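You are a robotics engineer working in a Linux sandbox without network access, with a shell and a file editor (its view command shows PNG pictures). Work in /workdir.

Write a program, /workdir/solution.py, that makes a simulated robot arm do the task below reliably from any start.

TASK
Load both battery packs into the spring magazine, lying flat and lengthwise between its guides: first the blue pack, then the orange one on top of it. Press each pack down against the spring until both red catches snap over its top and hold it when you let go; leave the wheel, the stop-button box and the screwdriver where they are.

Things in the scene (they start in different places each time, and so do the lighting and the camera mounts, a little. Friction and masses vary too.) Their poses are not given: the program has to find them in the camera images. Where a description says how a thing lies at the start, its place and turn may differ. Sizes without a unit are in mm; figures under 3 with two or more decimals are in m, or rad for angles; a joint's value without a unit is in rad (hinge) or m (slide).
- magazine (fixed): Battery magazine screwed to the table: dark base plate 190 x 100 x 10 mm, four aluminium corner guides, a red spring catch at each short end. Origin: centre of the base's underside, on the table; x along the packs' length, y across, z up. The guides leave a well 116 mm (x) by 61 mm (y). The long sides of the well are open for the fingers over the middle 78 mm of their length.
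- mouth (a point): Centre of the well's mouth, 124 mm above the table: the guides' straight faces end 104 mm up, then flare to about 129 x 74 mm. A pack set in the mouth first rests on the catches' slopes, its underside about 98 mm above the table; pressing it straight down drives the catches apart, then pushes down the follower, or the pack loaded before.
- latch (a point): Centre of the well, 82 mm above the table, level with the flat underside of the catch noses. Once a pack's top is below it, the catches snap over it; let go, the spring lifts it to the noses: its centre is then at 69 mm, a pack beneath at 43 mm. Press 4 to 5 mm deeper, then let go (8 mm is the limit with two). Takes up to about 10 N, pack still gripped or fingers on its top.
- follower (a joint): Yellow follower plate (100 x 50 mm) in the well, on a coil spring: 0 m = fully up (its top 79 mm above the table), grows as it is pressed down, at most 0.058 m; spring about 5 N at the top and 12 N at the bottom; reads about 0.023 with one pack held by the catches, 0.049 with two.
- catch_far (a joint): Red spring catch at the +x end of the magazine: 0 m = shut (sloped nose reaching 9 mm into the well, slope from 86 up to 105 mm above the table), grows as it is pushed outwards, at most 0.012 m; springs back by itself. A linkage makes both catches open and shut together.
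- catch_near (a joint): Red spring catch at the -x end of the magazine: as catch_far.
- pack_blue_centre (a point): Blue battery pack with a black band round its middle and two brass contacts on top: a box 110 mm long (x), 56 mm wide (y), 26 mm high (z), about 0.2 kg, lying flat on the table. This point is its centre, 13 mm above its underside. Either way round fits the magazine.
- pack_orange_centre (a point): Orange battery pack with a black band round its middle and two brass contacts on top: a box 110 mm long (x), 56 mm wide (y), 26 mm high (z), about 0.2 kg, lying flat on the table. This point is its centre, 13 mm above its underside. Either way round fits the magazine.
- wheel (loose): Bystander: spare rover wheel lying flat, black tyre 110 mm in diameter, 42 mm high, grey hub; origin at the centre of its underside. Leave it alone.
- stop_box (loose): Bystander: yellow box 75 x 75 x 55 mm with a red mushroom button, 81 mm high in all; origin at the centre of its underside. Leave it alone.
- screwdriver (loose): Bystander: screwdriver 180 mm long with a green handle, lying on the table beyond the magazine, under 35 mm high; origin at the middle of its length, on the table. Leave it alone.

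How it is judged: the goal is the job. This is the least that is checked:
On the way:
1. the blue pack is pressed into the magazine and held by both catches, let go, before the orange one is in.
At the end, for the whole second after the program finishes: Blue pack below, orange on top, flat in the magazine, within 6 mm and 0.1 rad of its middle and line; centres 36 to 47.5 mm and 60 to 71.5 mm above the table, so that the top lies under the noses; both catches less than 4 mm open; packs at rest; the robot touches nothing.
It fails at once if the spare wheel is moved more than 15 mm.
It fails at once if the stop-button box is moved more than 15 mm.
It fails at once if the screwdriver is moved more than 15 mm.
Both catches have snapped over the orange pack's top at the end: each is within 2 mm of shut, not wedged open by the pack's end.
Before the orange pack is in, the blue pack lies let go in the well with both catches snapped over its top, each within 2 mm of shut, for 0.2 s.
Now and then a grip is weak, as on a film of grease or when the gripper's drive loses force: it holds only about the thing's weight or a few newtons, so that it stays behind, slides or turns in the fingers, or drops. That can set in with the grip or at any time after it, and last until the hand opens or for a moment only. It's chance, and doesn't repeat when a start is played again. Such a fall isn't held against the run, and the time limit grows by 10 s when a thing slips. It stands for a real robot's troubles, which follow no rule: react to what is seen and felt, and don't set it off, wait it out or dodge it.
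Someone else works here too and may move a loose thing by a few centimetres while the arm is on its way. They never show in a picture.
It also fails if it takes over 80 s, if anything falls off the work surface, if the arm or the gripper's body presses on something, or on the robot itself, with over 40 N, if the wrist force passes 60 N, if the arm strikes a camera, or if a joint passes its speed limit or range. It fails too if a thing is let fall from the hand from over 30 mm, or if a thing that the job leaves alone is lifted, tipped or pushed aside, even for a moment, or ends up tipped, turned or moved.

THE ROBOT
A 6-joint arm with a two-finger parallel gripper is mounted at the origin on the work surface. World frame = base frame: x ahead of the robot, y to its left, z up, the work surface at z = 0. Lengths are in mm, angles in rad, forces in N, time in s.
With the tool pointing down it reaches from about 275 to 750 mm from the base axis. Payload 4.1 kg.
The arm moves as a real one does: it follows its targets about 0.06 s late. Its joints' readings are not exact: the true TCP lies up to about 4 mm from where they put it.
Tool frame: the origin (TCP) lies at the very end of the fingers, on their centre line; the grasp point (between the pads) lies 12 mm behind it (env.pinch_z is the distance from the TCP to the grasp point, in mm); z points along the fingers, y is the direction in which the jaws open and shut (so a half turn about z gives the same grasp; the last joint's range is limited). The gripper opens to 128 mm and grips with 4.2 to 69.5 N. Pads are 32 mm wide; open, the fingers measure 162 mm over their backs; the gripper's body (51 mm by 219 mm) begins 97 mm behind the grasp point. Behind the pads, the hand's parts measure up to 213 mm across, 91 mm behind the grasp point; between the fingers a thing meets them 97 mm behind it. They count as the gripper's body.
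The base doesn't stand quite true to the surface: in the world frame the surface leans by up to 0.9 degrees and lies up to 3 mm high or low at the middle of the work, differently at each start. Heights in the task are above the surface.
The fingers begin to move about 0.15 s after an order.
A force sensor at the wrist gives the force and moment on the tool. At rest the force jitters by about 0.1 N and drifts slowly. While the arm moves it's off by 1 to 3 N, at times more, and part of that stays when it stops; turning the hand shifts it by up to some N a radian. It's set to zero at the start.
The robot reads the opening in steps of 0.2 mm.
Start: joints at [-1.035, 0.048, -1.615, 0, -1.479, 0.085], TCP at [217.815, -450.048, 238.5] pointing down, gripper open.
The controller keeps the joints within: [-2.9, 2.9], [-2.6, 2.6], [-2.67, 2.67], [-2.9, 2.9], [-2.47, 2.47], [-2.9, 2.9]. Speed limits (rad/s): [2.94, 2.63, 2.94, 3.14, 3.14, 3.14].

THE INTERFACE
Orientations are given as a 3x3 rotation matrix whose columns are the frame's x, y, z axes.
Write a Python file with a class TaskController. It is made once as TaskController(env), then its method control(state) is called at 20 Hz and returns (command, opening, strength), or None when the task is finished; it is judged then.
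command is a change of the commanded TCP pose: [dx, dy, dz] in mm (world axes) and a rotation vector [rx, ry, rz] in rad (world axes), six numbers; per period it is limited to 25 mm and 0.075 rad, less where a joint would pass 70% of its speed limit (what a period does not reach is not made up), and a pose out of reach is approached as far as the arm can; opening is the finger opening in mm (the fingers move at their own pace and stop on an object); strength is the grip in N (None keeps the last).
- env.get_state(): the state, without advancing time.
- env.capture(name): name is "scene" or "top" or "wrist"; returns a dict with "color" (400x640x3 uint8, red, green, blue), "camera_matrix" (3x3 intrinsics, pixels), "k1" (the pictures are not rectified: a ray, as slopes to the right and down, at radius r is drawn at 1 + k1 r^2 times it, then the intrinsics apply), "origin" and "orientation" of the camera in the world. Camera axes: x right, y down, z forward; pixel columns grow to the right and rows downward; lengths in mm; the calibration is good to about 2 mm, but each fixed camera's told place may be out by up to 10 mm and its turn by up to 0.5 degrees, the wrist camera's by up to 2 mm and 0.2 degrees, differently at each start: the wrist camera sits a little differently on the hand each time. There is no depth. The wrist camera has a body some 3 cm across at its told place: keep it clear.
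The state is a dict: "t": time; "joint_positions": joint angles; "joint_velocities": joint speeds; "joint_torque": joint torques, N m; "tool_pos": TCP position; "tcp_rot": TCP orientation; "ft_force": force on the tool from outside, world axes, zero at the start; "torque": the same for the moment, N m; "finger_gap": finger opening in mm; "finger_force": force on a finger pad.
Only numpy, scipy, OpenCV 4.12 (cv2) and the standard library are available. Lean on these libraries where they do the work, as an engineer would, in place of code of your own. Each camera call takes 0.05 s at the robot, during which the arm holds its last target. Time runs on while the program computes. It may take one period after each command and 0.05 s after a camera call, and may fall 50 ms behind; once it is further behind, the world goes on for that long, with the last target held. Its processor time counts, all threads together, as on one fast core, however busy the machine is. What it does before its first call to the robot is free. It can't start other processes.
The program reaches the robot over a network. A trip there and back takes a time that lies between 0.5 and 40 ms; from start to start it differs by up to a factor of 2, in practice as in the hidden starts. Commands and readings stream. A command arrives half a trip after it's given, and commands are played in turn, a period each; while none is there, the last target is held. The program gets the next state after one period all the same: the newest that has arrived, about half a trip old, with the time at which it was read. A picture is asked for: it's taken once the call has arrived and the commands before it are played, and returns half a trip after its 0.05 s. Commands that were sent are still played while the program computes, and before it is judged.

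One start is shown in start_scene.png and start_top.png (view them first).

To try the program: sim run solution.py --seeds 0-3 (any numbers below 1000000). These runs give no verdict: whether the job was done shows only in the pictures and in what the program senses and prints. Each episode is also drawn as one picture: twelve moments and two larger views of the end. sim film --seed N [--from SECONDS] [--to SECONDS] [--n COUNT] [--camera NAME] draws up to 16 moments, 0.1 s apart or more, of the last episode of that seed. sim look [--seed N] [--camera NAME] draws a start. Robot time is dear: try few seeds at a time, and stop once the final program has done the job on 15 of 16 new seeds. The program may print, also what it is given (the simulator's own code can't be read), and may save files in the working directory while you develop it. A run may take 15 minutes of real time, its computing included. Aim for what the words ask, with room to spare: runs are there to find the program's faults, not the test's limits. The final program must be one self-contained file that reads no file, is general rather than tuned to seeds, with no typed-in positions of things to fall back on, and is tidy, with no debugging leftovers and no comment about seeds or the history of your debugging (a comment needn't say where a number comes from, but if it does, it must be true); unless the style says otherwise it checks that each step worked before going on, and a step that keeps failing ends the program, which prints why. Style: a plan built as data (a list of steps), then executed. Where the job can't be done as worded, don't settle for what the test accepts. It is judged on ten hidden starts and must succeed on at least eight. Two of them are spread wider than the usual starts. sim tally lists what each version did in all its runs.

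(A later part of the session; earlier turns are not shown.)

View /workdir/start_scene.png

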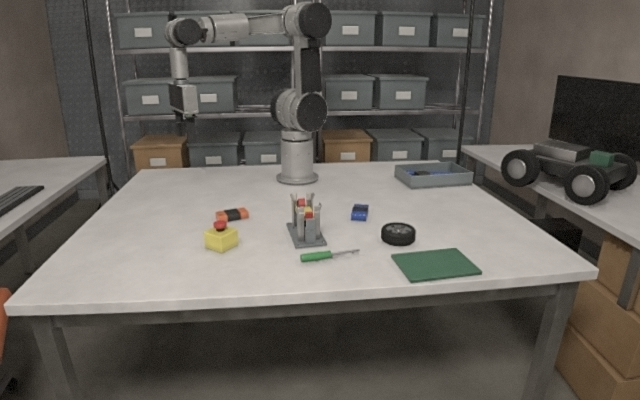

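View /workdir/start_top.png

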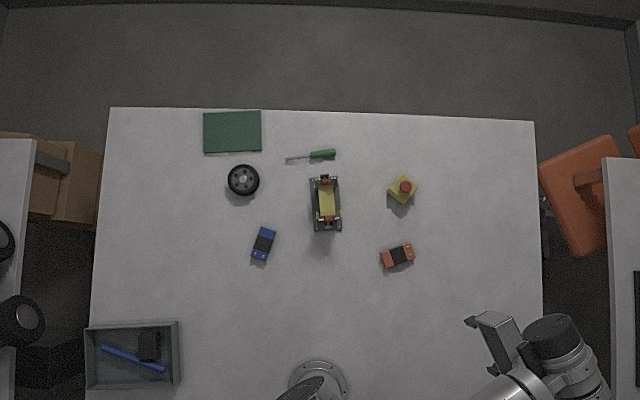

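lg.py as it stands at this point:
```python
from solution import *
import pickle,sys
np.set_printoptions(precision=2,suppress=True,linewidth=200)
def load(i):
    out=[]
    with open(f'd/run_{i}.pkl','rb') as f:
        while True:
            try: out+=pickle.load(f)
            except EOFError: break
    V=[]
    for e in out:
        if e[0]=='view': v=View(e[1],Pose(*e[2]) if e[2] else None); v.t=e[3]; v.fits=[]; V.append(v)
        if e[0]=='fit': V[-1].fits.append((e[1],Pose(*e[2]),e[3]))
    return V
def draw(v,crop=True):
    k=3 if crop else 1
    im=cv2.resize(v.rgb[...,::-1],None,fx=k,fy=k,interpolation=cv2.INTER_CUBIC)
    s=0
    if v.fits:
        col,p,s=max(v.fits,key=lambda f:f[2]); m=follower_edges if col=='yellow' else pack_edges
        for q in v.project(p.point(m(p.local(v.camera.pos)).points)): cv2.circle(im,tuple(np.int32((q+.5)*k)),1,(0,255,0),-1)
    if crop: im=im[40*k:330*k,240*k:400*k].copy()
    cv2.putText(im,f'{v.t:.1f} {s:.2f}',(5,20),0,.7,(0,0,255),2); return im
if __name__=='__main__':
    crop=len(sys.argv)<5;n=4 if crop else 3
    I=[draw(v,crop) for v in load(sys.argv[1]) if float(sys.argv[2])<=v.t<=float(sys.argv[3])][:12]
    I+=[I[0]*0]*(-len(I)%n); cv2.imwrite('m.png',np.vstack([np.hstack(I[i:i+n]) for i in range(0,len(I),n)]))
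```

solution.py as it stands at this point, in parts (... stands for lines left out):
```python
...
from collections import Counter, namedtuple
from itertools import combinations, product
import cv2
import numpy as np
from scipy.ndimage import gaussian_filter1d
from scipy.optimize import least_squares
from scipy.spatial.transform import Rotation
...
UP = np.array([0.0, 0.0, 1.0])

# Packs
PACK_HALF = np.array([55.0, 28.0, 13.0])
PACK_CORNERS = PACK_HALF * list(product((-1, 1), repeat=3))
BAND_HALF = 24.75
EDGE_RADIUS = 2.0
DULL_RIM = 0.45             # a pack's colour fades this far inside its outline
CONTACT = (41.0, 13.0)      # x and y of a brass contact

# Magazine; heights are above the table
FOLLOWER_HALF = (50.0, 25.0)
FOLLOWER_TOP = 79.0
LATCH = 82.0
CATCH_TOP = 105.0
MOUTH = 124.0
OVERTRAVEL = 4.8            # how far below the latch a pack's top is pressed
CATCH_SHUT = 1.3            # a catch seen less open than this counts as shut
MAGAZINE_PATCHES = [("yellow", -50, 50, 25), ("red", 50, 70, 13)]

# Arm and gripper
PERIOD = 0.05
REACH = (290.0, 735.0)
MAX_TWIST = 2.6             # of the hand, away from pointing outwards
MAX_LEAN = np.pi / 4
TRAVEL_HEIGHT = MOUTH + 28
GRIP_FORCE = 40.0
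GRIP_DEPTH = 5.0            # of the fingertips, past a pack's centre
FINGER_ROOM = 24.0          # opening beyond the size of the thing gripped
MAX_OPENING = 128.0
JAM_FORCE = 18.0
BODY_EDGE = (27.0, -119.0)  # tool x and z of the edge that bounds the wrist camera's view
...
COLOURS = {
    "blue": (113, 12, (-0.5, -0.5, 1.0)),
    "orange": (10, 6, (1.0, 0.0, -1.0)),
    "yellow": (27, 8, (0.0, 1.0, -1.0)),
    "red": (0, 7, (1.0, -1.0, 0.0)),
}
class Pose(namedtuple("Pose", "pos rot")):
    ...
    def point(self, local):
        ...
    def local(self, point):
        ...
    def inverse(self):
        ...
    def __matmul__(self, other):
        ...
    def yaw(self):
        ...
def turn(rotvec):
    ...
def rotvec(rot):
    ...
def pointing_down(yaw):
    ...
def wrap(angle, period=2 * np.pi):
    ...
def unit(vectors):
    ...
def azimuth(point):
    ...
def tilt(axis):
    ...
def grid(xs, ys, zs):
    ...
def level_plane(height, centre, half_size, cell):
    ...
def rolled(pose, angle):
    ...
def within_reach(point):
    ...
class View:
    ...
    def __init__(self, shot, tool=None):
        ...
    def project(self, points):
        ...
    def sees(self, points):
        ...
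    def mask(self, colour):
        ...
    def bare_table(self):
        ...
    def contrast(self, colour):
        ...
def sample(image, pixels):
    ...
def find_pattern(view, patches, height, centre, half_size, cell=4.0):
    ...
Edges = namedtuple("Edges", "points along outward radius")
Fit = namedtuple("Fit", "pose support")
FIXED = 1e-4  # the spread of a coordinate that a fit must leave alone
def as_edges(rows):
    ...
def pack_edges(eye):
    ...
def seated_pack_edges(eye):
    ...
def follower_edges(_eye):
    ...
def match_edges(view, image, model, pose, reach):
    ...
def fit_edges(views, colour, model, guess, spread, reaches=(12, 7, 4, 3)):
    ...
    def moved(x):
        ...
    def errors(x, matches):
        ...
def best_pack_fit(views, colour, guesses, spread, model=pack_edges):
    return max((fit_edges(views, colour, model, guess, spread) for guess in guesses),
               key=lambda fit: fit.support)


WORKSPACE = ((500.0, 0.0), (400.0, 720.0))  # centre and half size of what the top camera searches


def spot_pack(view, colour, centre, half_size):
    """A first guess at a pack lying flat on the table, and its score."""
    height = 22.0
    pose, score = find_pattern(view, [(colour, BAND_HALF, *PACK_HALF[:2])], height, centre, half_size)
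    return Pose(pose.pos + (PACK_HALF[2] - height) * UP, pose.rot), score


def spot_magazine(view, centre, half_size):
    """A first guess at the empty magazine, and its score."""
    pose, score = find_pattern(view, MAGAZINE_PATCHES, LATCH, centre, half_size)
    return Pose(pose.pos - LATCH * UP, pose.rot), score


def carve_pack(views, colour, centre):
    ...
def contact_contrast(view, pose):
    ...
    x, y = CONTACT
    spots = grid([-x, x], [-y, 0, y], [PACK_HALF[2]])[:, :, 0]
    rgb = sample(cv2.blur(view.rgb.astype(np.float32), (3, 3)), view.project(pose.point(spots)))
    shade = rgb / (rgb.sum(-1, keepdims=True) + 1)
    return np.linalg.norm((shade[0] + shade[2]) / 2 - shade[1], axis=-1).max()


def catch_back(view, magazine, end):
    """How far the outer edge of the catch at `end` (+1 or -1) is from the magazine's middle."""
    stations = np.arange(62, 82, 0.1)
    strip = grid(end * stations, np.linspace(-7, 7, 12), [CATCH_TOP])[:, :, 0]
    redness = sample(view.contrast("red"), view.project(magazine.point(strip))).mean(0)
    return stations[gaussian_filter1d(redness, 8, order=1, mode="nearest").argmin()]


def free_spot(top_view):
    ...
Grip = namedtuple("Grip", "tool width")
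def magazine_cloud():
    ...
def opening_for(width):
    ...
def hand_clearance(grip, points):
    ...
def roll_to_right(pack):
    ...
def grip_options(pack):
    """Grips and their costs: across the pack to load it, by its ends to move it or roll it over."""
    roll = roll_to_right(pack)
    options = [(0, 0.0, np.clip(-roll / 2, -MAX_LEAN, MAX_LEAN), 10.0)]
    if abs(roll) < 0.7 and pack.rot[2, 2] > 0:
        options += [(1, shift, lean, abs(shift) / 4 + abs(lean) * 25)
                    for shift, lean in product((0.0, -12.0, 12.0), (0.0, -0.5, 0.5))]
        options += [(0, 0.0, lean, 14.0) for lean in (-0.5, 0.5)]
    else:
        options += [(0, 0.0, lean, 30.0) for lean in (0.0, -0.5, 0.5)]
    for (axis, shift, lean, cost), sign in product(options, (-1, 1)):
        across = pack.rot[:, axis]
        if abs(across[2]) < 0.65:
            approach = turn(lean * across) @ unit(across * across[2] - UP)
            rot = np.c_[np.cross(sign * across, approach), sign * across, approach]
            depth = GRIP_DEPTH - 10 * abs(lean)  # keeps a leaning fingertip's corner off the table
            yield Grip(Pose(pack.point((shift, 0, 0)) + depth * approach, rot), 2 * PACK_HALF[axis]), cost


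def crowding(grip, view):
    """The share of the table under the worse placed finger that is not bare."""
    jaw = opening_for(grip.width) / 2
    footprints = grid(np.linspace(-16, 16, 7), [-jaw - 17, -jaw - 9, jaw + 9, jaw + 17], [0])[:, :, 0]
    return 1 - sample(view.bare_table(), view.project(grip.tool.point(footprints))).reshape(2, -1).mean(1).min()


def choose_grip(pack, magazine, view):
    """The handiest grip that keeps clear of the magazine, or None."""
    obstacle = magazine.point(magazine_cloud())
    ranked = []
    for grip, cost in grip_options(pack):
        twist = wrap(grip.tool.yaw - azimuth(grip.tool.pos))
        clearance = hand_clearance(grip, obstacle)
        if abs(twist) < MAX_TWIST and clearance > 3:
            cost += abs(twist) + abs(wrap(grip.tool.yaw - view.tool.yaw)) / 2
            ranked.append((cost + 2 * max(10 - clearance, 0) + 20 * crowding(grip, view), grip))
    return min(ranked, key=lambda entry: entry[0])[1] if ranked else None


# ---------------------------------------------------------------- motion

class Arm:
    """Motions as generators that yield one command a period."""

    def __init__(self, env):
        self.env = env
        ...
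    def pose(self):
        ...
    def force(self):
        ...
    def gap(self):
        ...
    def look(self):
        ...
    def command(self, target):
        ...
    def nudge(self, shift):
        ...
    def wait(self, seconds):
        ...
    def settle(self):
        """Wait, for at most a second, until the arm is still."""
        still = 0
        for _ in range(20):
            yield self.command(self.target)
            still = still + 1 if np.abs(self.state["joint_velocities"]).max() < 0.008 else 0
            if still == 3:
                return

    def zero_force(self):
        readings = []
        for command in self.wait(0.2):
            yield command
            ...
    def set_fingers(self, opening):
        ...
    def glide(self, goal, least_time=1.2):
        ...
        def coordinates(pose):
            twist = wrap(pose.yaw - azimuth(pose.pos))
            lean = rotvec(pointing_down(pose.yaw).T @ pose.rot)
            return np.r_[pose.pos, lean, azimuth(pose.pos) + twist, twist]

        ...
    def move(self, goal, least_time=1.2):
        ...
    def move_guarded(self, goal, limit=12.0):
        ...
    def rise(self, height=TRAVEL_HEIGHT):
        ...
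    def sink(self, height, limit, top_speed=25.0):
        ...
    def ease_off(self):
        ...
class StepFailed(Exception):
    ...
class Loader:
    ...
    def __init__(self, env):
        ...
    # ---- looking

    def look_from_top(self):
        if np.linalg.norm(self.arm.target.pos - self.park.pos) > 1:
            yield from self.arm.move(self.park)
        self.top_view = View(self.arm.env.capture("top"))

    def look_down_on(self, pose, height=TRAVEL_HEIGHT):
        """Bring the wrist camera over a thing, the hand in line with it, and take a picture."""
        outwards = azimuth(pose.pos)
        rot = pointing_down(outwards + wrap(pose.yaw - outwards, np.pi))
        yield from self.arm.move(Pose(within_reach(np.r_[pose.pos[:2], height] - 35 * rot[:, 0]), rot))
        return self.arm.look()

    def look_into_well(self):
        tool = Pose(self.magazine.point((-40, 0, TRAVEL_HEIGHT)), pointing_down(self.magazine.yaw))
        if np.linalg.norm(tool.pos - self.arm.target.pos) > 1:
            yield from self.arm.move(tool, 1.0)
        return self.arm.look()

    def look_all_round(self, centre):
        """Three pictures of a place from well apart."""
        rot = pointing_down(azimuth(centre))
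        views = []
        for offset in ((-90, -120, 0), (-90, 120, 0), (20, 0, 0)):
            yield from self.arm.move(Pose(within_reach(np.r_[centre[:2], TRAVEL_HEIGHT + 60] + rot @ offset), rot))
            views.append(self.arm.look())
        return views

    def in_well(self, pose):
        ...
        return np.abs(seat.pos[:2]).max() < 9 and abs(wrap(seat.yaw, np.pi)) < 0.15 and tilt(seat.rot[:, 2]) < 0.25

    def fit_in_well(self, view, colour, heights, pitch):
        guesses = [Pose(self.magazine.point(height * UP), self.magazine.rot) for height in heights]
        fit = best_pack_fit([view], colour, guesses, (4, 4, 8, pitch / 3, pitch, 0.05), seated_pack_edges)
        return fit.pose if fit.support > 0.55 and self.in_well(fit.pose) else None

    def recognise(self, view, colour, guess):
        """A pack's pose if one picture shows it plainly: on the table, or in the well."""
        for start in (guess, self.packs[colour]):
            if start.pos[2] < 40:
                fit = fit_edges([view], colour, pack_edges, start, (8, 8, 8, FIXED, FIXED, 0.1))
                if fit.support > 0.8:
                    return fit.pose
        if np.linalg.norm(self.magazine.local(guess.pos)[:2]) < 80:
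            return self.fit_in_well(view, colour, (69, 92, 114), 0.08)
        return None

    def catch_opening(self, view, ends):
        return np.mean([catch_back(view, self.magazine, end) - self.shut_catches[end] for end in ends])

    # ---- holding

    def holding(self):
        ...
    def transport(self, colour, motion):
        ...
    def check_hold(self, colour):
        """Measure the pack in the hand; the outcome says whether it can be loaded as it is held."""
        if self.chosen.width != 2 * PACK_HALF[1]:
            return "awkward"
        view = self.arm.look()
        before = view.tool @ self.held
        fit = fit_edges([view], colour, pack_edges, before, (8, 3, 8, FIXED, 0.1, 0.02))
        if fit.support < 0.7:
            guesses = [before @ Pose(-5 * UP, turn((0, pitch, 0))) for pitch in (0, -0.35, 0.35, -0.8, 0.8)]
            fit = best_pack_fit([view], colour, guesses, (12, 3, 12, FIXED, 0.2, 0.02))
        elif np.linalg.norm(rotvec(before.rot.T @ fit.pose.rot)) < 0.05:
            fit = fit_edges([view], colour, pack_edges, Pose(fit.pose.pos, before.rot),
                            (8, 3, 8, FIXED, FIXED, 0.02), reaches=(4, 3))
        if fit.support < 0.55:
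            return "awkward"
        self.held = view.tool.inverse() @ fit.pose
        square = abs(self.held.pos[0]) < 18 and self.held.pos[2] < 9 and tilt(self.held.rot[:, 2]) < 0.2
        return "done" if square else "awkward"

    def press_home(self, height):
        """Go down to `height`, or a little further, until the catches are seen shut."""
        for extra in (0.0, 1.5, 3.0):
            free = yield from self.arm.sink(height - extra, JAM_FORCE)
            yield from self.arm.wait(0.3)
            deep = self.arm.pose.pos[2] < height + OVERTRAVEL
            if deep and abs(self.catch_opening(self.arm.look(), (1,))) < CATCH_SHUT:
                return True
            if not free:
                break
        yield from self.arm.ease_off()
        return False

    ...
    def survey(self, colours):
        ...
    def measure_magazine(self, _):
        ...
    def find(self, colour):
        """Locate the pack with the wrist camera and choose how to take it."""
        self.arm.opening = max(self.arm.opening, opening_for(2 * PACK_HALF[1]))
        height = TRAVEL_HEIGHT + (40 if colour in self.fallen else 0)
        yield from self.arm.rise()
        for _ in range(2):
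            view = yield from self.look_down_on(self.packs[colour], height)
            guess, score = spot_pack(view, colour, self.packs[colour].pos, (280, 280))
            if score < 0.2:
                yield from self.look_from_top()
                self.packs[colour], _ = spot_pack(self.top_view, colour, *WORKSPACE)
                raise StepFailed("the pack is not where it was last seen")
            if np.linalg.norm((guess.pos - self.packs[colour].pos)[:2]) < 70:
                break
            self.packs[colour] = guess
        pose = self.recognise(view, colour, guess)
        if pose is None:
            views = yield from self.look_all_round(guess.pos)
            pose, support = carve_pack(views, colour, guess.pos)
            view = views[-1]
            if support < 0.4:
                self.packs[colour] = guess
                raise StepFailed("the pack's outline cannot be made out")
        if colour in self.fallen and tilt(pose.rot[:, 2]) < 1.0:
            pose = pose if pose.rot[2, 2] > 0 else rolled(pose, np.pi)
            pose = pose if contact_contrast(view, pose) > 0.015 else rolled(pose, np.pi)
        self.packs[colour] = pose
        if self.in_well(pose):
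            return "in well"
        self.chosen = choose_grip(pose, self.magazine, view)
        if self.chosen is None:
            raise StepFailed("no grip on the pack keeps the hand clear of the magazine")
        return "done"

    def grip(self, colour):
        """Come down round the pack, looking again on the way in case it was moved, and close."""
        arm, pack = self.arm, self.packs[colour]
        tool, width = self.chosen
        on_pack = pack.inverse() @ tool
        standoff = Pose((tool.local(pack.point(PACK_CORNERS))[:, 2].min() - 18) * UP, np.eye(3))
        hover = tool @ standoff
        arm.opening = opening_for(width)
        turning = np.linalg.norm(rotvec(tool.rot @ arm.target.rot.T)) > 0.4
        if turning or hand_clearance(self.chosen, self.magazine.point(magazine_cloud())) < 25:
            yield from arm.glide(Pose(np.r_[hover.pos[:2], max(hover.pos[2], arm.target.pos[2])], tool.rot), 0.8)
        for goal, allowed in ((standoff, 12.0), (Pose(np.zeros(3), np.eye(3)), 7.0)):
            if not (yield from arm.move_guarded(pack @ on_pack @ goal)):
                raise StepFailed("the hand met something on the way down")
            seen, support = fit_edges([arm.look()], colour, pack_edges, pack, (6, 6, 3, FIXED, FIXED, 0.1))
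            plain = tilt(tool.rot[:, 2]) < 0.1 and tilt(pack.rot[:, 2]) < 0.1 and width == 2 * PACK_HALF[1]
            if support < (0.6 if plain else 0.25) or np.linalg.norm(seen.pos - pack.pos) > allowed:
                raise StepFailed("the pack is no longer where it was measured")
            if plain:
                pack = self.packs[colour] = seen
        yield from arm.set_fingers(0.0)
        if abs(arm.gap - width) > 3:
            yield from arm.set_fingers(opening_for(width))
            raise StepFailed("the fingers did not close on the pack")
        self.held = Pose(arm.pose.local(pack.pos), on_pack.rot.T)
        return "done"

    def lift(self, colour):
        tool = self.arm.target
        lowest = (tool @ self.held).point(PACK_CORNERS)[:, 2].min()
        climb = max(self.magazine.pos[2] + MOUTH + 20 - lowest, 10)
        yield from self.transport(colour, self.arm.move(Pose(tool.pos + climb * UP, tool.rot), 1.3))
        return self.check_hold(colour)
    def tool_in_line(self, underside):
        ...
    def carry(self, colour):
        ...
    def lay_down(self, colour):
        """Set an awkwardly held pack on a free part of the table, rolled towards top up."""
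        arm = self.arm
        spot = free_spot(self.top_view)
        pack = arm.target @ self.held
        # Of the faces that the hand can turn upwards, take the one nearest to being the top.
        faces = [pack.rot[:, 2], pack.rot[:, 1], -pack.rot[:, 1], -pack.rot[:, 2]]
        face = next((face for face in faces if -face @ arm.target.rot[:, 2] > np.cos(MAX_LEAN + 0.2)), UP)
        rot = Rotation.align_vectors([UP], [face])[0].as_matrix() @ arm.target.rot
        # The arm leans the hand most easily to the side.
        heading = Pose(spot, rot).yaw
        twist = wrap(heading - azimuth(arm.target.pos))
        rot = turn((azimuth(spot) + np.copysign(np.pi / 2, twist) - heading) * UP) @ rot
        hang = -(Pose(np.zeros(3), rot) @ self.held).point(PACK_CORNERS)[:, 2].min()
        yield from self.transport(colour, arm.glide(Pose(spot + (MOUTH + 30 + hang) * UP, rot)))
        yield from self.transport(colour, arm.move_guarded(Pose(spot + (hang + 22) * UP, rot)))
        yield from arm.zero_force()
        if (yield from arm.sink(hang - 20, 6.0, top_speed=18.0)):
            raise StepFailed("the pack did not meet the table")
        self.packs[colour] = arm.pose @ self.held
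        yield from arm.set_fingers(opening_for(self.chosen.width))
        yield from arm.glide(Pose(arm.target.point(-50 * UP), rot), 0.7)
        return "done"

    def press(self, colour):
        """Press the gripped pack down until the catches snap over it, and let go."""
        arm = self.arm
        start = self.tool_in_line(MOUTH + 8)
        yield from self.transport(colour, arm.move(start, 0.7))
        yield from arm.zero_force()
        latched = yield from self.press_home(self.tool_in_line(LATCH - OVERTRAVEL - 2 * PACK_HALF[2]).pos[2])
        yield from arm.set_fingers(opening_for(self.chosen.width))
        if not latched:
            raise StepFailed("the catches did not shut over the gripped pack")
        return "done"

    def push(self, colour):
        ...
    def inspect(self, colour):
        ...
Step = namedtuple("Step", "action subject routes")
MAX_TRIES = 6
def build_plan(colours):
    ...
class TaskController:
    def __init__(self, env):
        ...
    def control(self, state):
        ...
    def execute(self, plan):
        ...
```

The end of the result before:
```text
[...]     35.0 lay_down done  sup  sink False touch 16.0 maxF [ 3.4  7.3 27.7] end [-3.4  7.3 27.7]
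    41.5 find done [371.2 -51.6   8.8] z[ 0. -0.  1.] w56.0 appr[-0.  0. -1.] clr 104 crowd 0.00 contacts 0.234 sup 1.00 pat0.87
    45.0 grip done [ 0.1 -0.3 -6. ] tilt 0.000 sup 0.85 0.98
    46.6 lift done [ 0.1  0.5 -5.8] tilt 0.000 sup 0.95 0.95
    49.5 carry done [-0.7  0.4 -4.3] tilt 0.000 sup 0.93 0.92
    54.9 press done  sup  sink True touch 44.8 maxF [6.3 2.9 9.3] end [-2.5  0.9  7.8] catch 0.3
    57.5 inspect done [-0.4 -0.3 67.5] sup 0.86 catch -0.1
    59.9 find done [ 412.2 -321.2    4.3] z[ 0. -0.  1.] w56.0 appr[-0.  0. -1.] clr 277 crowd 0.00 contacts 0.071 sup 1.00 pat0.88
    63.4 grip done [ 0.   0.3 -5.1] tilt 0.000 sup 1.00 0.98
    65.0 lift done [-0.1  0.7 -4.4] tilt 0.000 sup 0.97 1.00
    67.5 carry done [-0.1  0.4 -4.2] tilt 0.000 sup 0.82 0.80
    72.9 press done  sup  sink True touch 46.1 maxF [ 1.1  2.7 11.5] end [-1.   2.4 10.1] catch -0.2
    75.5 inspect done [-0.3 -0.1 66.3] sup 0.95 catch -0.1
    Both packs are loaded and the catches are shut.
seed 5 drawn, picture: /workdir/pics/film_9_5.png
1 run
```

```bash
cd /workdir; python3 lg.py 644_0 44 64 f; cp m.png m2.png; python3 lg.py 664_-12 13 50 f
```

View /workdir/m2.png

View /workdir/m.png

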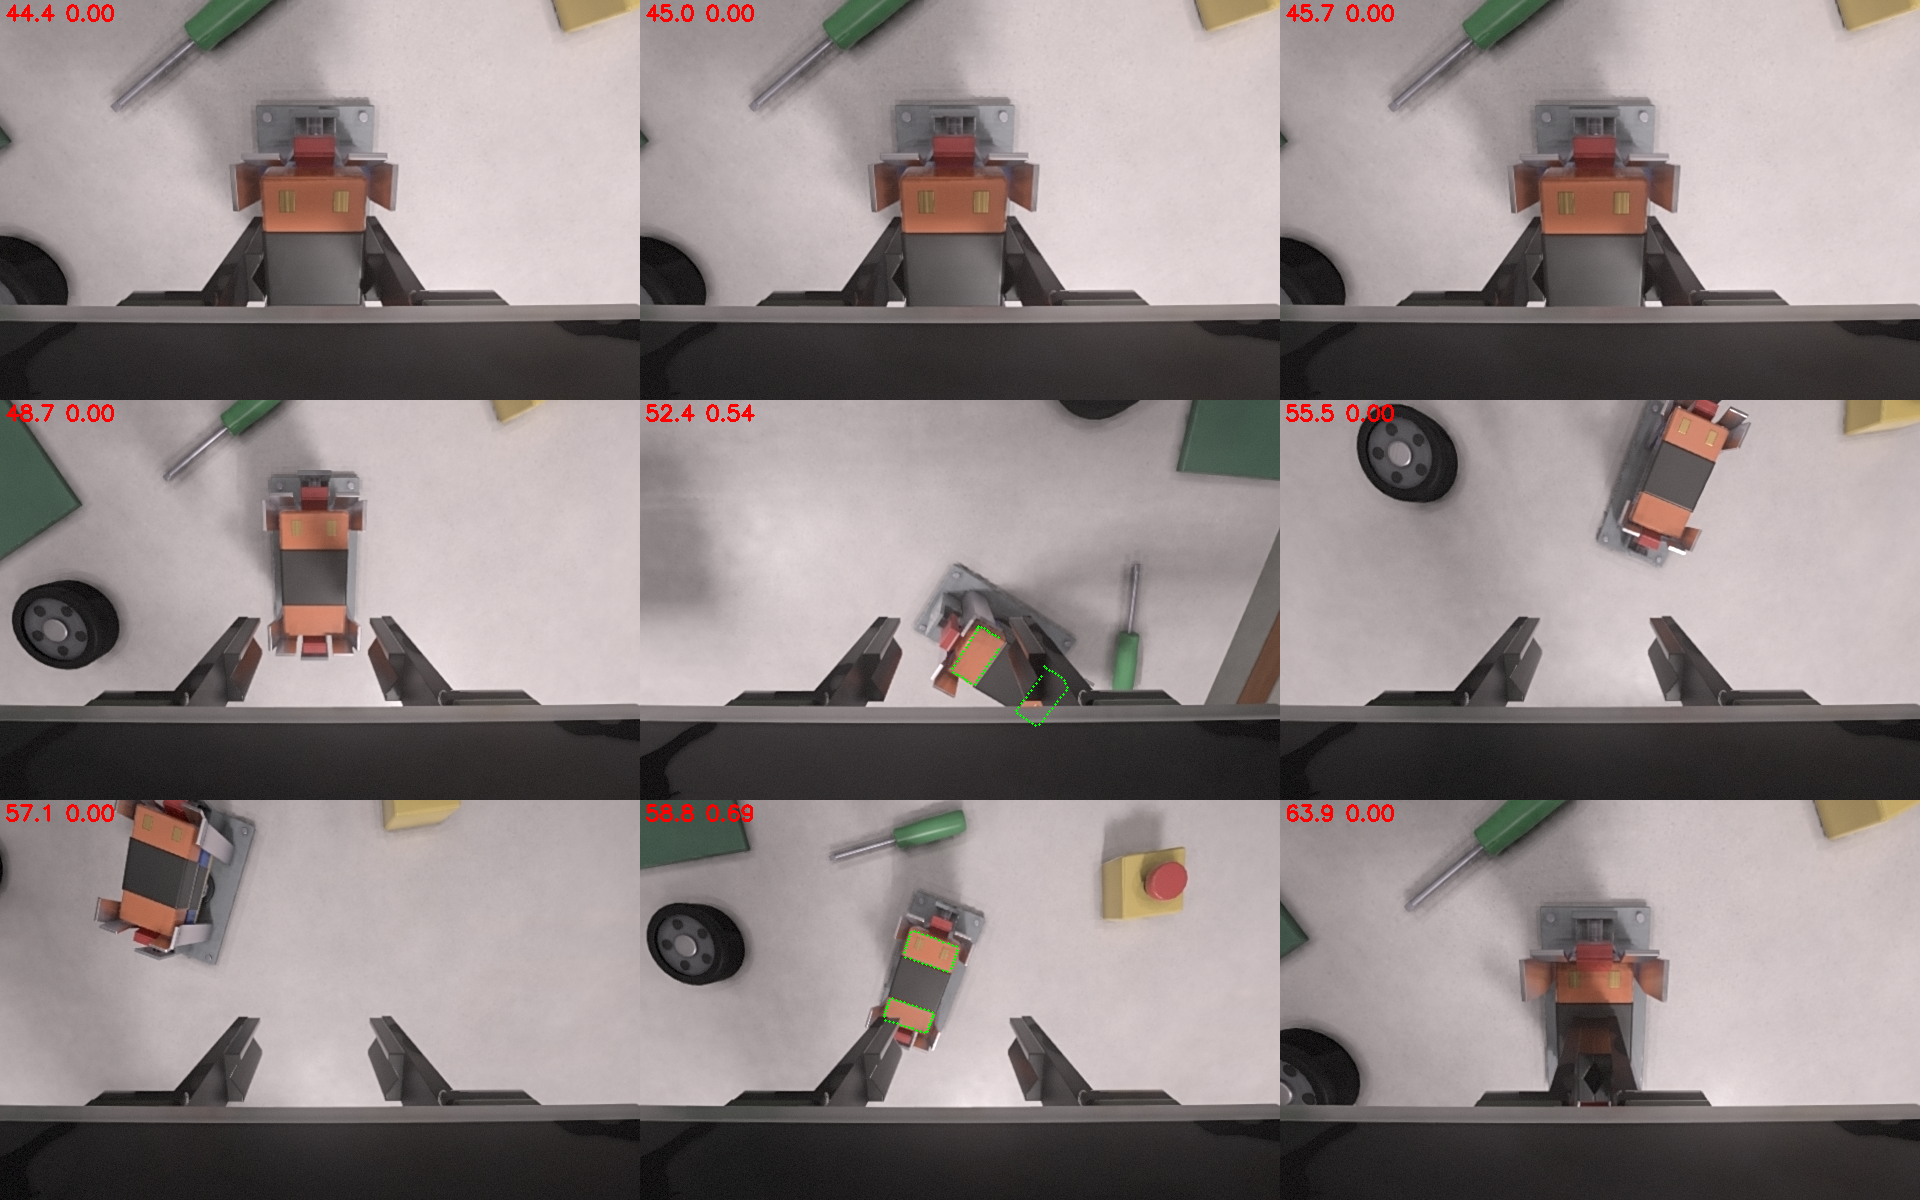

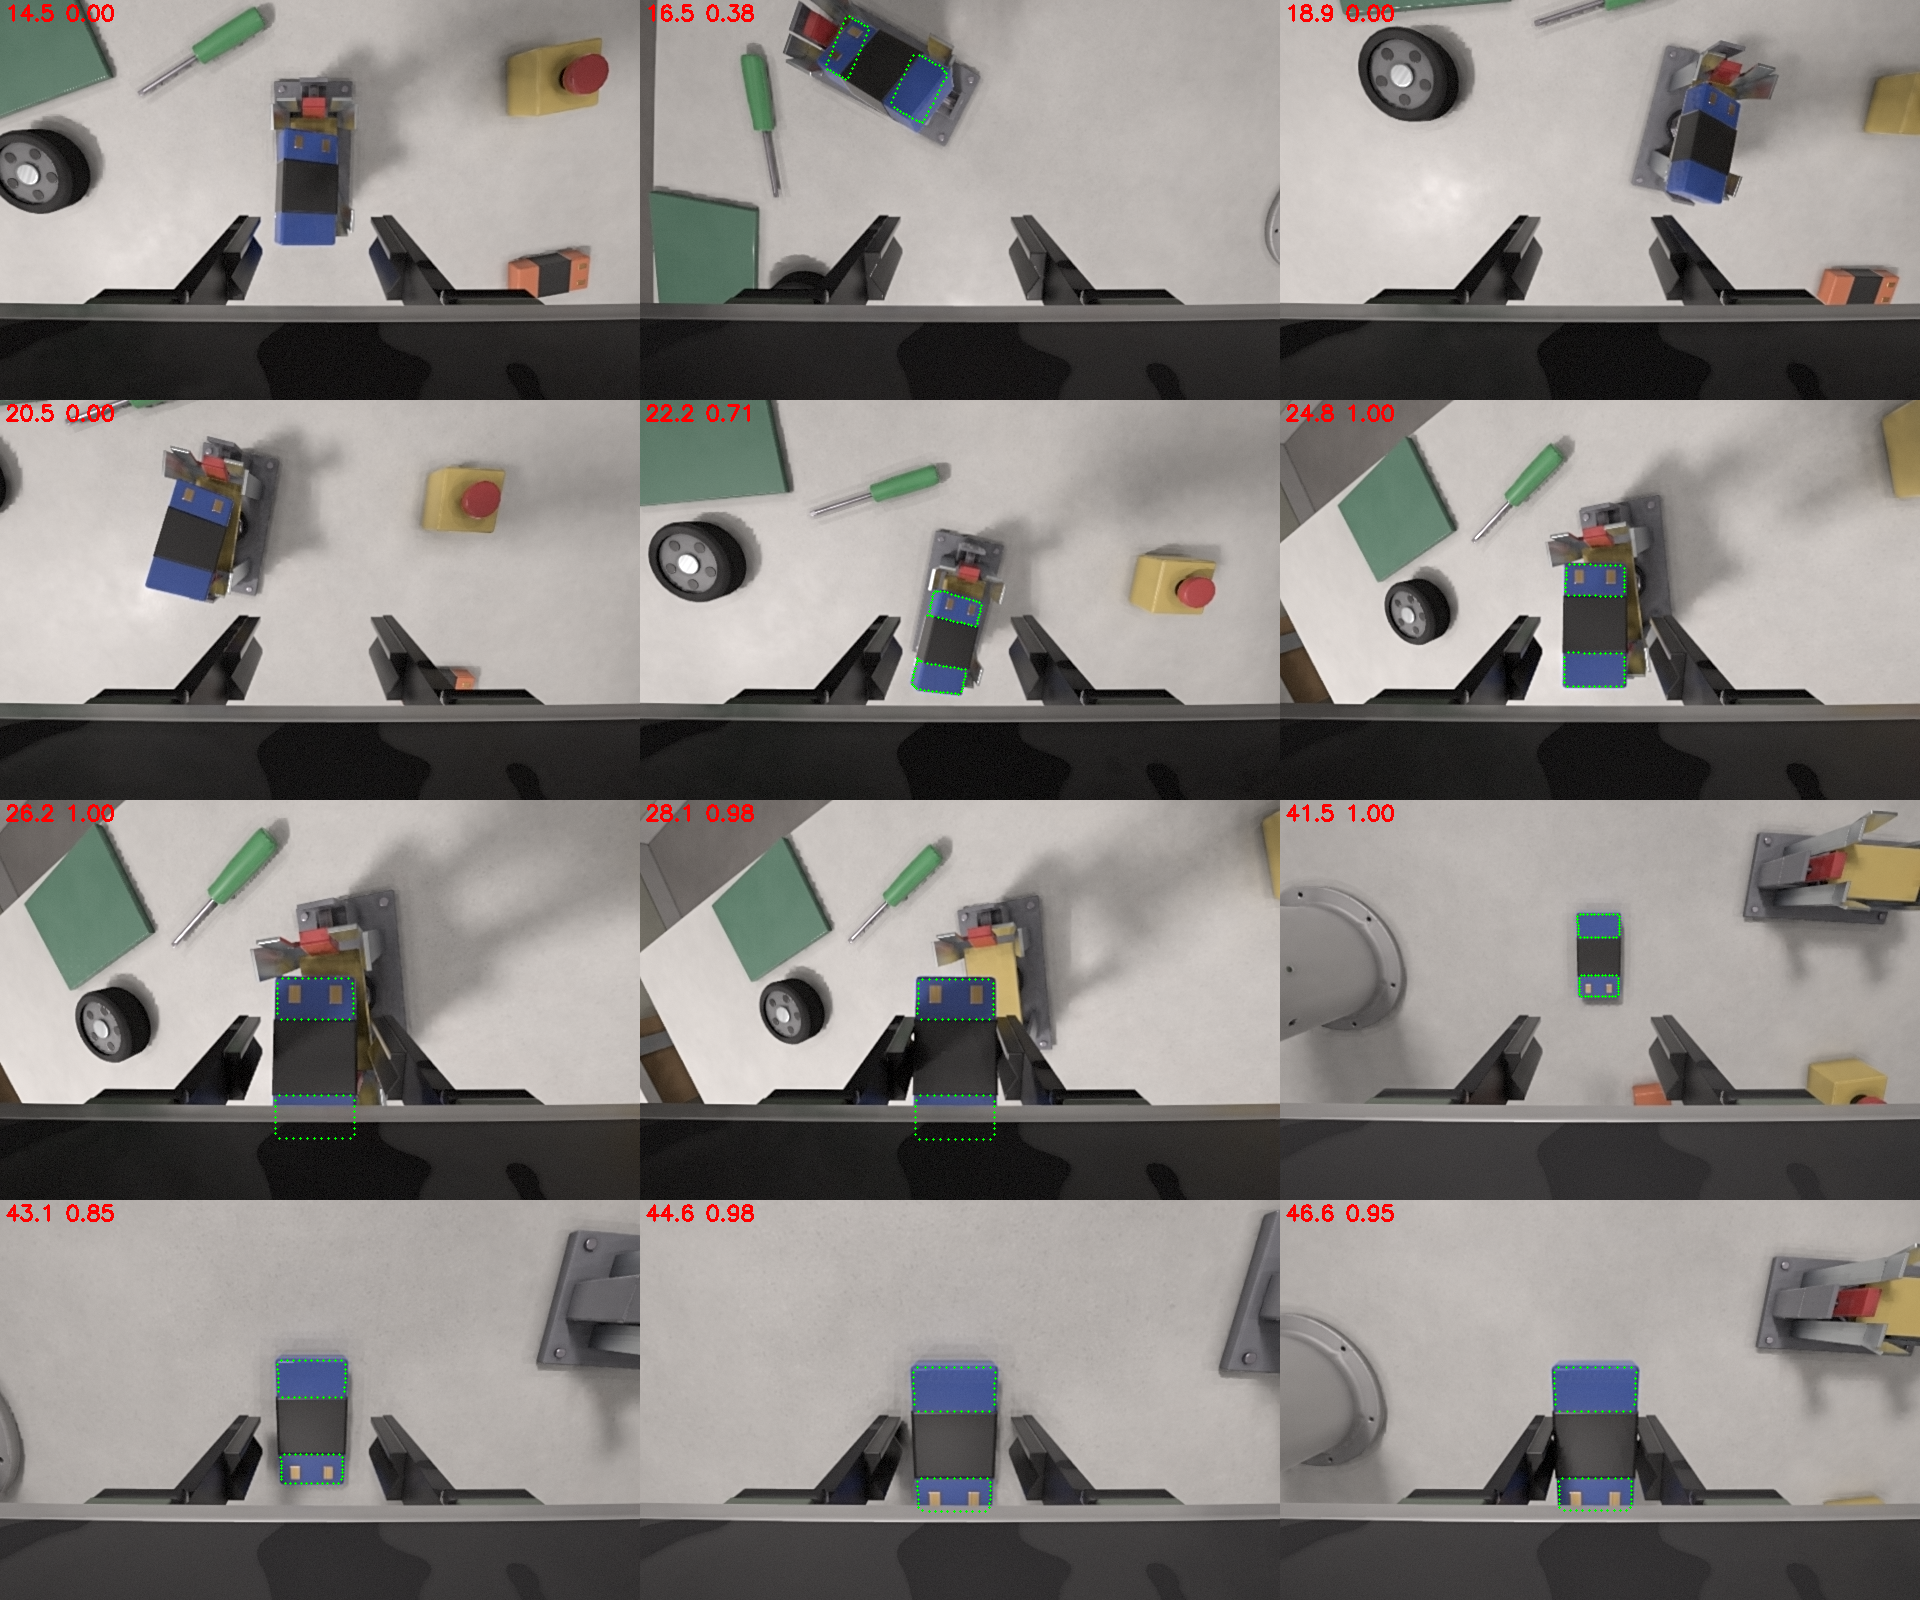

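```bash
cd /workdir; python3 - <<'E'
s=open('solution.py').read()
def rep(a,b):
    global s
    assert a in s,a
    s=s.replace(a,b)
def between(a,b,new):
    global s
    i=s.index(a); j=s.index(b,i); s=s[:i]+new+s[j:]
rep("# x and y of a brass contact\n","# x and y of a brass contact\nCONTACT_CONTRAST = 0.015    # the least by which a contact differs in shade from the pack\n")
rep("MAX_LEAN = np.pi / 4\n","WRIST_LENGTH = 360.0        # roughly, from the TCP to the wrist's centre\n")
between("def spot_pack","def spot_magazine",'''def spot_pack(view, colour, centre, half_size, underside=0.0):
    """A first guess at a pack lying level at a height, and its score."""
    top = underside + 2 * PACK_HALF[2]
    pose, score = find_pattern(view, [(colour, BAND_HALF, *PACK_HALF[:2])], top - 4, centre, half_size)
    return Pose(np.r_[pose.pos[:2], top - PACK_HALF[2]], pose.rot), score


''')
between("    roll = roll_to_right(pack)\n","    for (axis, shift",'''    roll = roll_to_right(pack)
    leans = (0.0, -0.5, 0.5)
    if abs(roll) < 0.7 and pack.rot[2, 2] > 0:
        options = [(1, shift, lean, abs(shift) / 4 + 25 * abs(lean)) for shift, lean in product((0, -12, 12), leans)]
        options += [(0, 0, lean, 10 + 8 * abs(lean)) for lean in leans]
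    else:
        options = [(0, 0, np.clip(-roll / 2, -0.8, 0.8), 10), (0, 0, -roll / 3, 13)]
        options += [(0, 0, lean, 30) for lean in leans]
''')
rep("depth = GRIP_DEPTH - 10 * abs(lean)  # keeps a leaning fingertip's corner off the table","depth = max(GRIP_DEPTH - 14 * abs(lean), -3)  # keeps a leaning fingertip off the table")
between("def choose_grip","# ---------------------------------------------------------------- motion",'''def twist(tool):
    """How far the hand is turned from pointing outwards; the last joint follows this."""
    return wrap(tool.yaw - azimuth(tool.pos))


def turning_cost(tool, present):
    return abs(twist(tool)) + abs(twist(tool) - twist(present)) / 2


def choose_grip(pack, magazine, view):
    """The handiest grip that keeps clear of the magazine, or None."""
    obstacle = magazine.point(magazine_cloud())
    ranked = []
    for grip, cost in grip_options(pack):
        clearance = hand_clearance(grip, obstacle)
        if abs(twist(grip.tool)) < MAX_TWIST and clearance > 3:
            wrist = grip.tool.point(-WRIST_LENGTH * UP)
            cost += turning_cost(grip.tool, view.tool) + np.linalg.norm(within_reach(wrist) - wrist) / 10
            ranked.append((cost + 2 * max(10 - clearance, 0) + 20 * crowding(grip, view), grip))
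    return min(ranked, key=lambda entry: entry[0])[1] if ranked else None


''')
rep('''            twist = wrap(pose.yaw - azimuth(pose.pos))
''','')
rep("azimuth(pose.pos) + twist, twist]","azimuth(pose.pos) + twist(pose), twist(pose)]")
rep('''        heading = Pose(spot, rot).yaw
        twist = wrap(heading - azimuth(arm.target.pos))
        rot = turn((azimuth(spot) + np.copysign(np.pi / 2, twist) - heading) * UP) @ rot
''','''        rot = turn((np.copysign(np.pi / 2, twist(arm.target)) - twist(Pose(spot, rot))) * UP) @ rot
''')
rep("np.cos(MAX_LEAN + 0.2)","np.cos(1.1)")
rep("(hang + 22)","(hang + 18)")
rep("arm.sink(hang - 20, 6.0, top_speed=18.0)","arm.sink(hang - 30, 4.0, top_speed=15.0)")
rep('''            if still == 3:
                return
''','''            if still == 3:
                break
        # The controller drops what it cannot reach, so go on from where the arm really is.
        miss = self.target.inverse() @ self.pose
        if np.linalg.norm(miss.pos) > 6 or np.linalg.norm(rotvec(miss.rot)) > 0.03:
            self.target = self.pose
''')
between("    def look_down_on","    def look_into_well",'''    def look_down_on(self, pose, height, in_line=True):
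        """Bring the wrist camera over a thing, the hand in line with it or as it is, and take a picture."""
        present = self.arm.target
        yaws = (pose.yaw, pose.yaw + np.pi) if in_line else (azimuth(pose.pos) + twist(present),)
        over = min((Pose(np.r_[pose.pos[:2], height], pointing_down(yaw)) for yaw in yaws),
                   key=lambda tool: turning_cost(tool, present))
        yield from self.arm.move(Pose(within_reach(over.point((-35, 0, 0))), over.rot))
        return self.arm.look()

''')
rep("((-90, -120, 0), (-90, 120, 0), (20, 0, 0))","((-90, -110, 0), (-90, 110, 0), (-10, 0, 0))")
between("    def recognise","    def catch_opening",'''    def recognise(self, view, colour):
        """From one picture: a pack's pose or None, and whether that is exact or just a guess."""
        last = self.packs[colour]
        guess, score = spot_pack(view, colour, last.pos, (280, 280))
        for start in (guess, last):
            if start.pos[2] < 45:
                fit = fit_edges([view], colour, pack_edges, start, (8, 8, 8, FIXED, FIXED, 0.1))
                if fit.support > 0.8:
                    return fit.pose, True
        perched, perched_score = spot_pack(view, colour, self.magazine.pos, (150, 150), underside=LATCH + 10)
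        if perched_score > 0.35:
            seated = self.fit_in_well(view, colour, (69, 92, 114), 0.08)
            if seated is not None:
                return seated, True
        if max(score, perched_score) < 0.2:
            return None, False
        return (perched if perched_score > score else guess), False

''')
between("        height = TRAVEL_HEIGHT + (40","        self.packs[colour] = pose\n        if self.in_well",'''        fallen = colour in self.fallen
        yield from self.arm.rise()
        view = yield from self.look_down_on(self.packs[colour], TRAVEL_HEIGHT + 40 * fallen, in_line=not fallen)
        pose, exact = self.recognise(view, colour)
        if exact and np.linalg.norm((pose.pos - self.packs[colour].pos)[:2]) > 80:
            self.packs[colour] = pose
            view = yield from self.look_down_on(pose, TRAVEL_HEIGHT)
            pose, exact = self.recognise(view, colour)
        if pose is None:
            yield from self.look_from_top()
            guess, score = spot_pack(self.top_view, colour, *WORKSPACE)
            self.packs[colour] = guess if score > 0.3 else self.magazine
            raise StepFailed("the pack is not where it was last seen")
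        if not exact:
            self.packs[colour] = pose
            views = yield from self.look_all_round(pose.pos)
            pose, support = carve_pack(views, colour, pose.pos)
            view = views[-1]
            if support < 0.4:
                raise StepFailed("the pack's outline cannot be made out")
        if tilt(pose.rot[:, 2]) < 1.0:
            pose = pose if pose.rot[2, 2] > 0 else rolled(pose, np.pi)
            if fallen and contact_contrast(view, pose) < CONTACT_CONTRAST:
                pose = rolled(pose, np.pi)
''')
between("        for goal, allowed in","        yield from arm.set_fingers(0.0)",'''        plain = tilt(tool.rot[:, 2]) < 0.1 and tilt(pack.rot[:, 2]) < 0.1 and width == 2 * PACK_HALF[1]
        for goal, allowed in ((standoff, 12.0), (Pose(np.zeros(3), np.eye(3)), 7.0)):
            if not (yield from arm.move_guarded(pack @ on_pack @ goal)):
                raise StepFailed("the hand met something on the way down")
            view = arm.look()
            seen, support = fit_edges([view], colour, pack_edges, pack, (6, 6, 3, FIXED, FIXED, 0.1))
            if support < (0.6 if plain else 0.25) or np.linalg.norm(seen.pos - pack.pos) > allowed:
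                raise StepFailed("the pack is no longer where it was measured")
            if goal is standoff and tilt(pack.rot[:, 2]) >= 1.0:
                # Only a leaning hand sees which broad face of a pack on its side is the top.
                shown = seen if seen.local(view.camera.pos)[2] > 0 else rolled(seen, np.pi)
                clear = abs(unit(seen.local(view.camera.pos))[2]) > 0.3
                if clear and (contact_contrast(view, shown) > CONTACT_CONTRAST) != (shown is seen):
                    self.packs[colour] = rolled(pack, np.pi)
                    raise StepFailed("the pack's top faces the other way")
            if plain:
                pack = self.packs[colour] = seen
''')
between('''            if goal is standoff and''','''            if plain:''','''            if goal is standoff and tilt(pack.rot[:, 2]) >= 1.0 and top_mistaken(view, seen):
                self.packs[colour] = rolled(pack, np.pi)
                raise StepFailed("the pack lies on its side with its top facing the other way")
''')
rep("if fallen and contact_contrast(view, pose) < CONTACT_CONTRAST:","if fallen and top_mistaken(view, pose):")
rep('''def catch_back''','''def top_mistaken(view, pose):
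    """Whether the contacts show that a pack's top is on the pose's -z side; False if the view cannot tell."""
    facing = unit(pose.local(view.camera.pos))[2]
    if facing < -0.3:
        return contact_contrast(view, rolled(pose, np.pi)) > CONTACT_CONTRAST
    return facing > 0.3 and contact_contrast(view, pose) < CONTACT_CONTRAST


def catch_back''')
between("        square = abs(self.held","\n    def press_home",'''        depth = -self.held.inverse().pos[2]
        if not (-9 < depth < 11 and tilt(self.held.rot[:, 2]) < 0.4):
            return "awkward"
        cloud = magazine_cloud()
        guides = self.magazine.point(cloud[cloud[:, 2] > LATCH])
        room = min(hand_clearance(Grip(self.tool_in_line(underside), self.chosen.width - FINGER_ROOM), guides)
                   for underside in (CATCH_TOP, PRESSED_UNDERSIDE))
        return "done" if room > 4 else "awkward"
''')
rep("self.tool_in_line(LATCH - OVERTRAVEL - 2 * PACK_HALF[2])","self.tool_in_line(PRESSED_UNDERSIDE)")
rep("CATCH_SHUT = 1.3 ","PRESSED_UNDERSIDE = LATCH - OVERTRAVEL - 2 * PACK_HALF[2]\nCATCH_SHUT = 1.3 ")
rep('''            if not free:
                break''','''            if not free or self.arm.force[2] < 4:  # jammed, or not bearing on the spring
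                break''')
rep('''        if (yield from arm.sink(hang - 30, 4.0, top_speed=15.0)):
            raise StepFailed("the pack did not meet the table")
''','''        if (yield from arm.sink(-12.0, 4.0, top_speed=15.0)):
            raise StepFailed("the pack did not meet the table")
''')
open('solution.py','w').write(s)
E
(cat solution.py dbg.py; cat <<'E'
# put the orange pack on its side first, forget it, and load it alone
def _setup(self,c):
    p=rolled(self.packs[c],np.pi); self.packs[c]=p; self.chosen=choose_grip(p,self.magazine,_V[0])
    yield from self.grip(c); yield from self.lift(c); yield from self.lay_down(c)
    self.fallen.add(c); self.packs[c]=Pose(self.packs[c].pos+[30,20,120],np.eye(3)); return 'done'
Loader.setup=_setup
Loader.find0=Loader.find
_bp=build_plan
def build_plan(c):
    p=_bp(('orange',)); return p[:2]+[Step('find0','orange',{}),Step('setup','orange',{})]+p[2:]
E
)>devC.py
(cat solution.py dbg.py inj.py; echo "_inject('carry','orange',lambda p:np.hypot(*p[:2])<215)")>devB.py
sim run devC.py --seeds 6; sim run devB.py --seeds 7
```

```text
seed 6: ran (68.48 s, 0.38 s of it while the program computed)
  peaks (forces smoothed over 0.04 s; joint_speed as a share of its limit): {'wrist_N': 18.74, 'joint_speed': 0.66}
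  printed:
    id 556_-12
    0.0 survey done  sup  pat0.81 pat0.88
    4.0 measure_magazine done [559.2  -8.7   3. ] -0.13 [68.4 68.2] sup 1.00 1.00 pat0.92
    5.6 find done [ 442.4 -216.6   16.4] z[-0.  0.  1.] w56.0 appr[-0. -0. -1.] clr 73 crowd 0.00 contacts 0.047 sup 1.00 pat0.91
    11.9 grip done [-0.   0.1  3. ] tilt 0.785 sup 1.00 0.95
    13.4 lift awkward [-0.   0.1  3. ] tilt 0.785 sup 
    20.8 lay_down done  sup  sink False touch 45.5 maxF [ 2.3  1.7 14. ] end [-2.3  1.7 14. ]
    30.4 find done [238.2 288.1  32.8] z[-0.8  0.6 -0. ] w110.0 appr[ 0.5 -0.5 -0.7] clr 324 crowd 0.00 contacts 0.001 sup 0.25 0.30 0.78 0.41 0.75 0.80 0.82 pat0.66 pat0.00
    36.8 grip done [0.  0.  2.9] tilt 0.786 sup 1.00 0.96
    38.4 lift awkward [0.  0.  2.9] tilt 0.786 sup 
    46.0 lay_down done  sup  sink False touch 33.8 maxF [ 4.4  4.  22.7] end [ 4.4 -4.  22.7]
    49.3 find done [228.  294.   19.8] z[ 0. -0.  1.] w56.0 appr[-0.  0. -1.] clr 256 crowd 0.00 contacts 0.040 sup 1.00 pat0.90
    55.1 grip done [-0.1  0.2 -5.1] tilt 0.000 sup 0.93 0.82
    56.8 lift done [-0.1  0.5 -5.1] tilt 0.000 sup 0.90 0.85
    59.1 carry done [-0.3  0.7 -5. ] tilt 0.000 sup 0.95 0.97
    64.6 press done  sup  sink True touch 45.9 maxF [3.9 0.7 9.3] end [-2.2 -0.   7.9] catch 0.3
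    67.2 inspect done [-0.3  0.3 67.7] sup 0.93 catch 0.1
    Both packs are loaded and the catches are shut.
seed 6 drawn, picture: /workdir/pics/film_10_6.png
1 run
seed 7: ran (64.13 s, 0.4 s of it while the program computed)
  peaks (forces smoothed over 0.04 s; joint_speed as a share of its limit): {'wrist_N': 9.68, 'joint_speed': 0.37}
  printed:
    id 660_76
    0.0 survey done  sup  pat0.86 pat0.77 pat0.85
    4.7 measure_magazine done [659.6  82.4   1.6] -0.29 [68.1 68.4] sup 1.00 1.00 pat0.90
    7.2 find done [ 450.5 -402.9    6. ] z[0. 0. 1.] w56.0 appr[-0.  0. -1.] clr 443 crowd 0.00 contacts 0.269 sup 1.00 pat0.87
    10.7 grip done [ 0.3  0.2 -5.3] tilt 0.000 sup 0.99 0.89
    12.2 lift done [ 0.2 -0.7 -5.2] tilt 0.000 sup 1.00 1.00
    14.9 carry done [ 0.4 -0.4 -5.3] tilt 0.000 sup 0.85 0.82
    21.0 press done  sup  sink True touch 46.2 maxF [5.2 2.4 9.4] end [ 4.3 -2.2  9.4] catch 5.2 sink True touch 2.0 maxF [4.4 2.3 9.5] end [ 4.  -1.8  9.5] catch 0.5
    23.6 inspect done [ 0.4  0.8 67.1] sup 0.86 catch 0.0
    27.2 find done [501.6 239.6  13.5] z[ 0. -0.  1.] w56.0 appr[ 0.  0. -1.] clr 86 crowd 0.00 contacts 0.051 sup 1.00 pat0.91
    30.7 grip done [-0.4 -0.2 -5.3] tilt 0.000 sup 0.97 0.98
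    32.1 s: lift orange failed: the pack slipped out of the fingers.
    33.6 find done [492.7 237.   13. ] z[ 0. -0.  1.] w56.0 appr[ 0.  0. -1.] clr 86 crowd 0.00 contacts 0.051 sup 1.00 pat0.91
    37.1 grip done [-0.2 -0.1 -5.6] tilt 0.000 sup 0.97 0.97
    38.6 lift done [-0.2  0.  -5.7] tilt 0.000 sup 0.97 0.97
    INJECT 39.3833
    42.2 s: carry orange failed: the pack slipped out of the fingers.
    44.2 find done [516.3 208.   14.2] z[ 0. -0.  1.] w56.0 appr[-0.  0. -1.] clr 33 crowd 0.00 contacts 0.053 sup 1.00 pat0.89
    50.2 grip done [-0.3 -0.1 -5.8] tilt 0.000 sup 1.00 1.00
    51.7 lift done [-0.4 -0.  -5.6] tilt 0.000 sup 1.00 1.00
    54.8 carry done [-0.5 -0.4 -5.2] tilt 0.000 sup 0.87 0.89
    60.2 press done  sup  sink True touch 44.9 maxF [ 4.7  2.5 10.6] end [-2.1  0.6  8.8] catch 0.3
    62.8 inspect done [-0.5 -0.2 65.7] sup 0.95 catch 0.0
    Both packs are loaded and the catches are shut.
seed 7 drawn, picture: /workdir/pics/film_11_7.png
1 run
```

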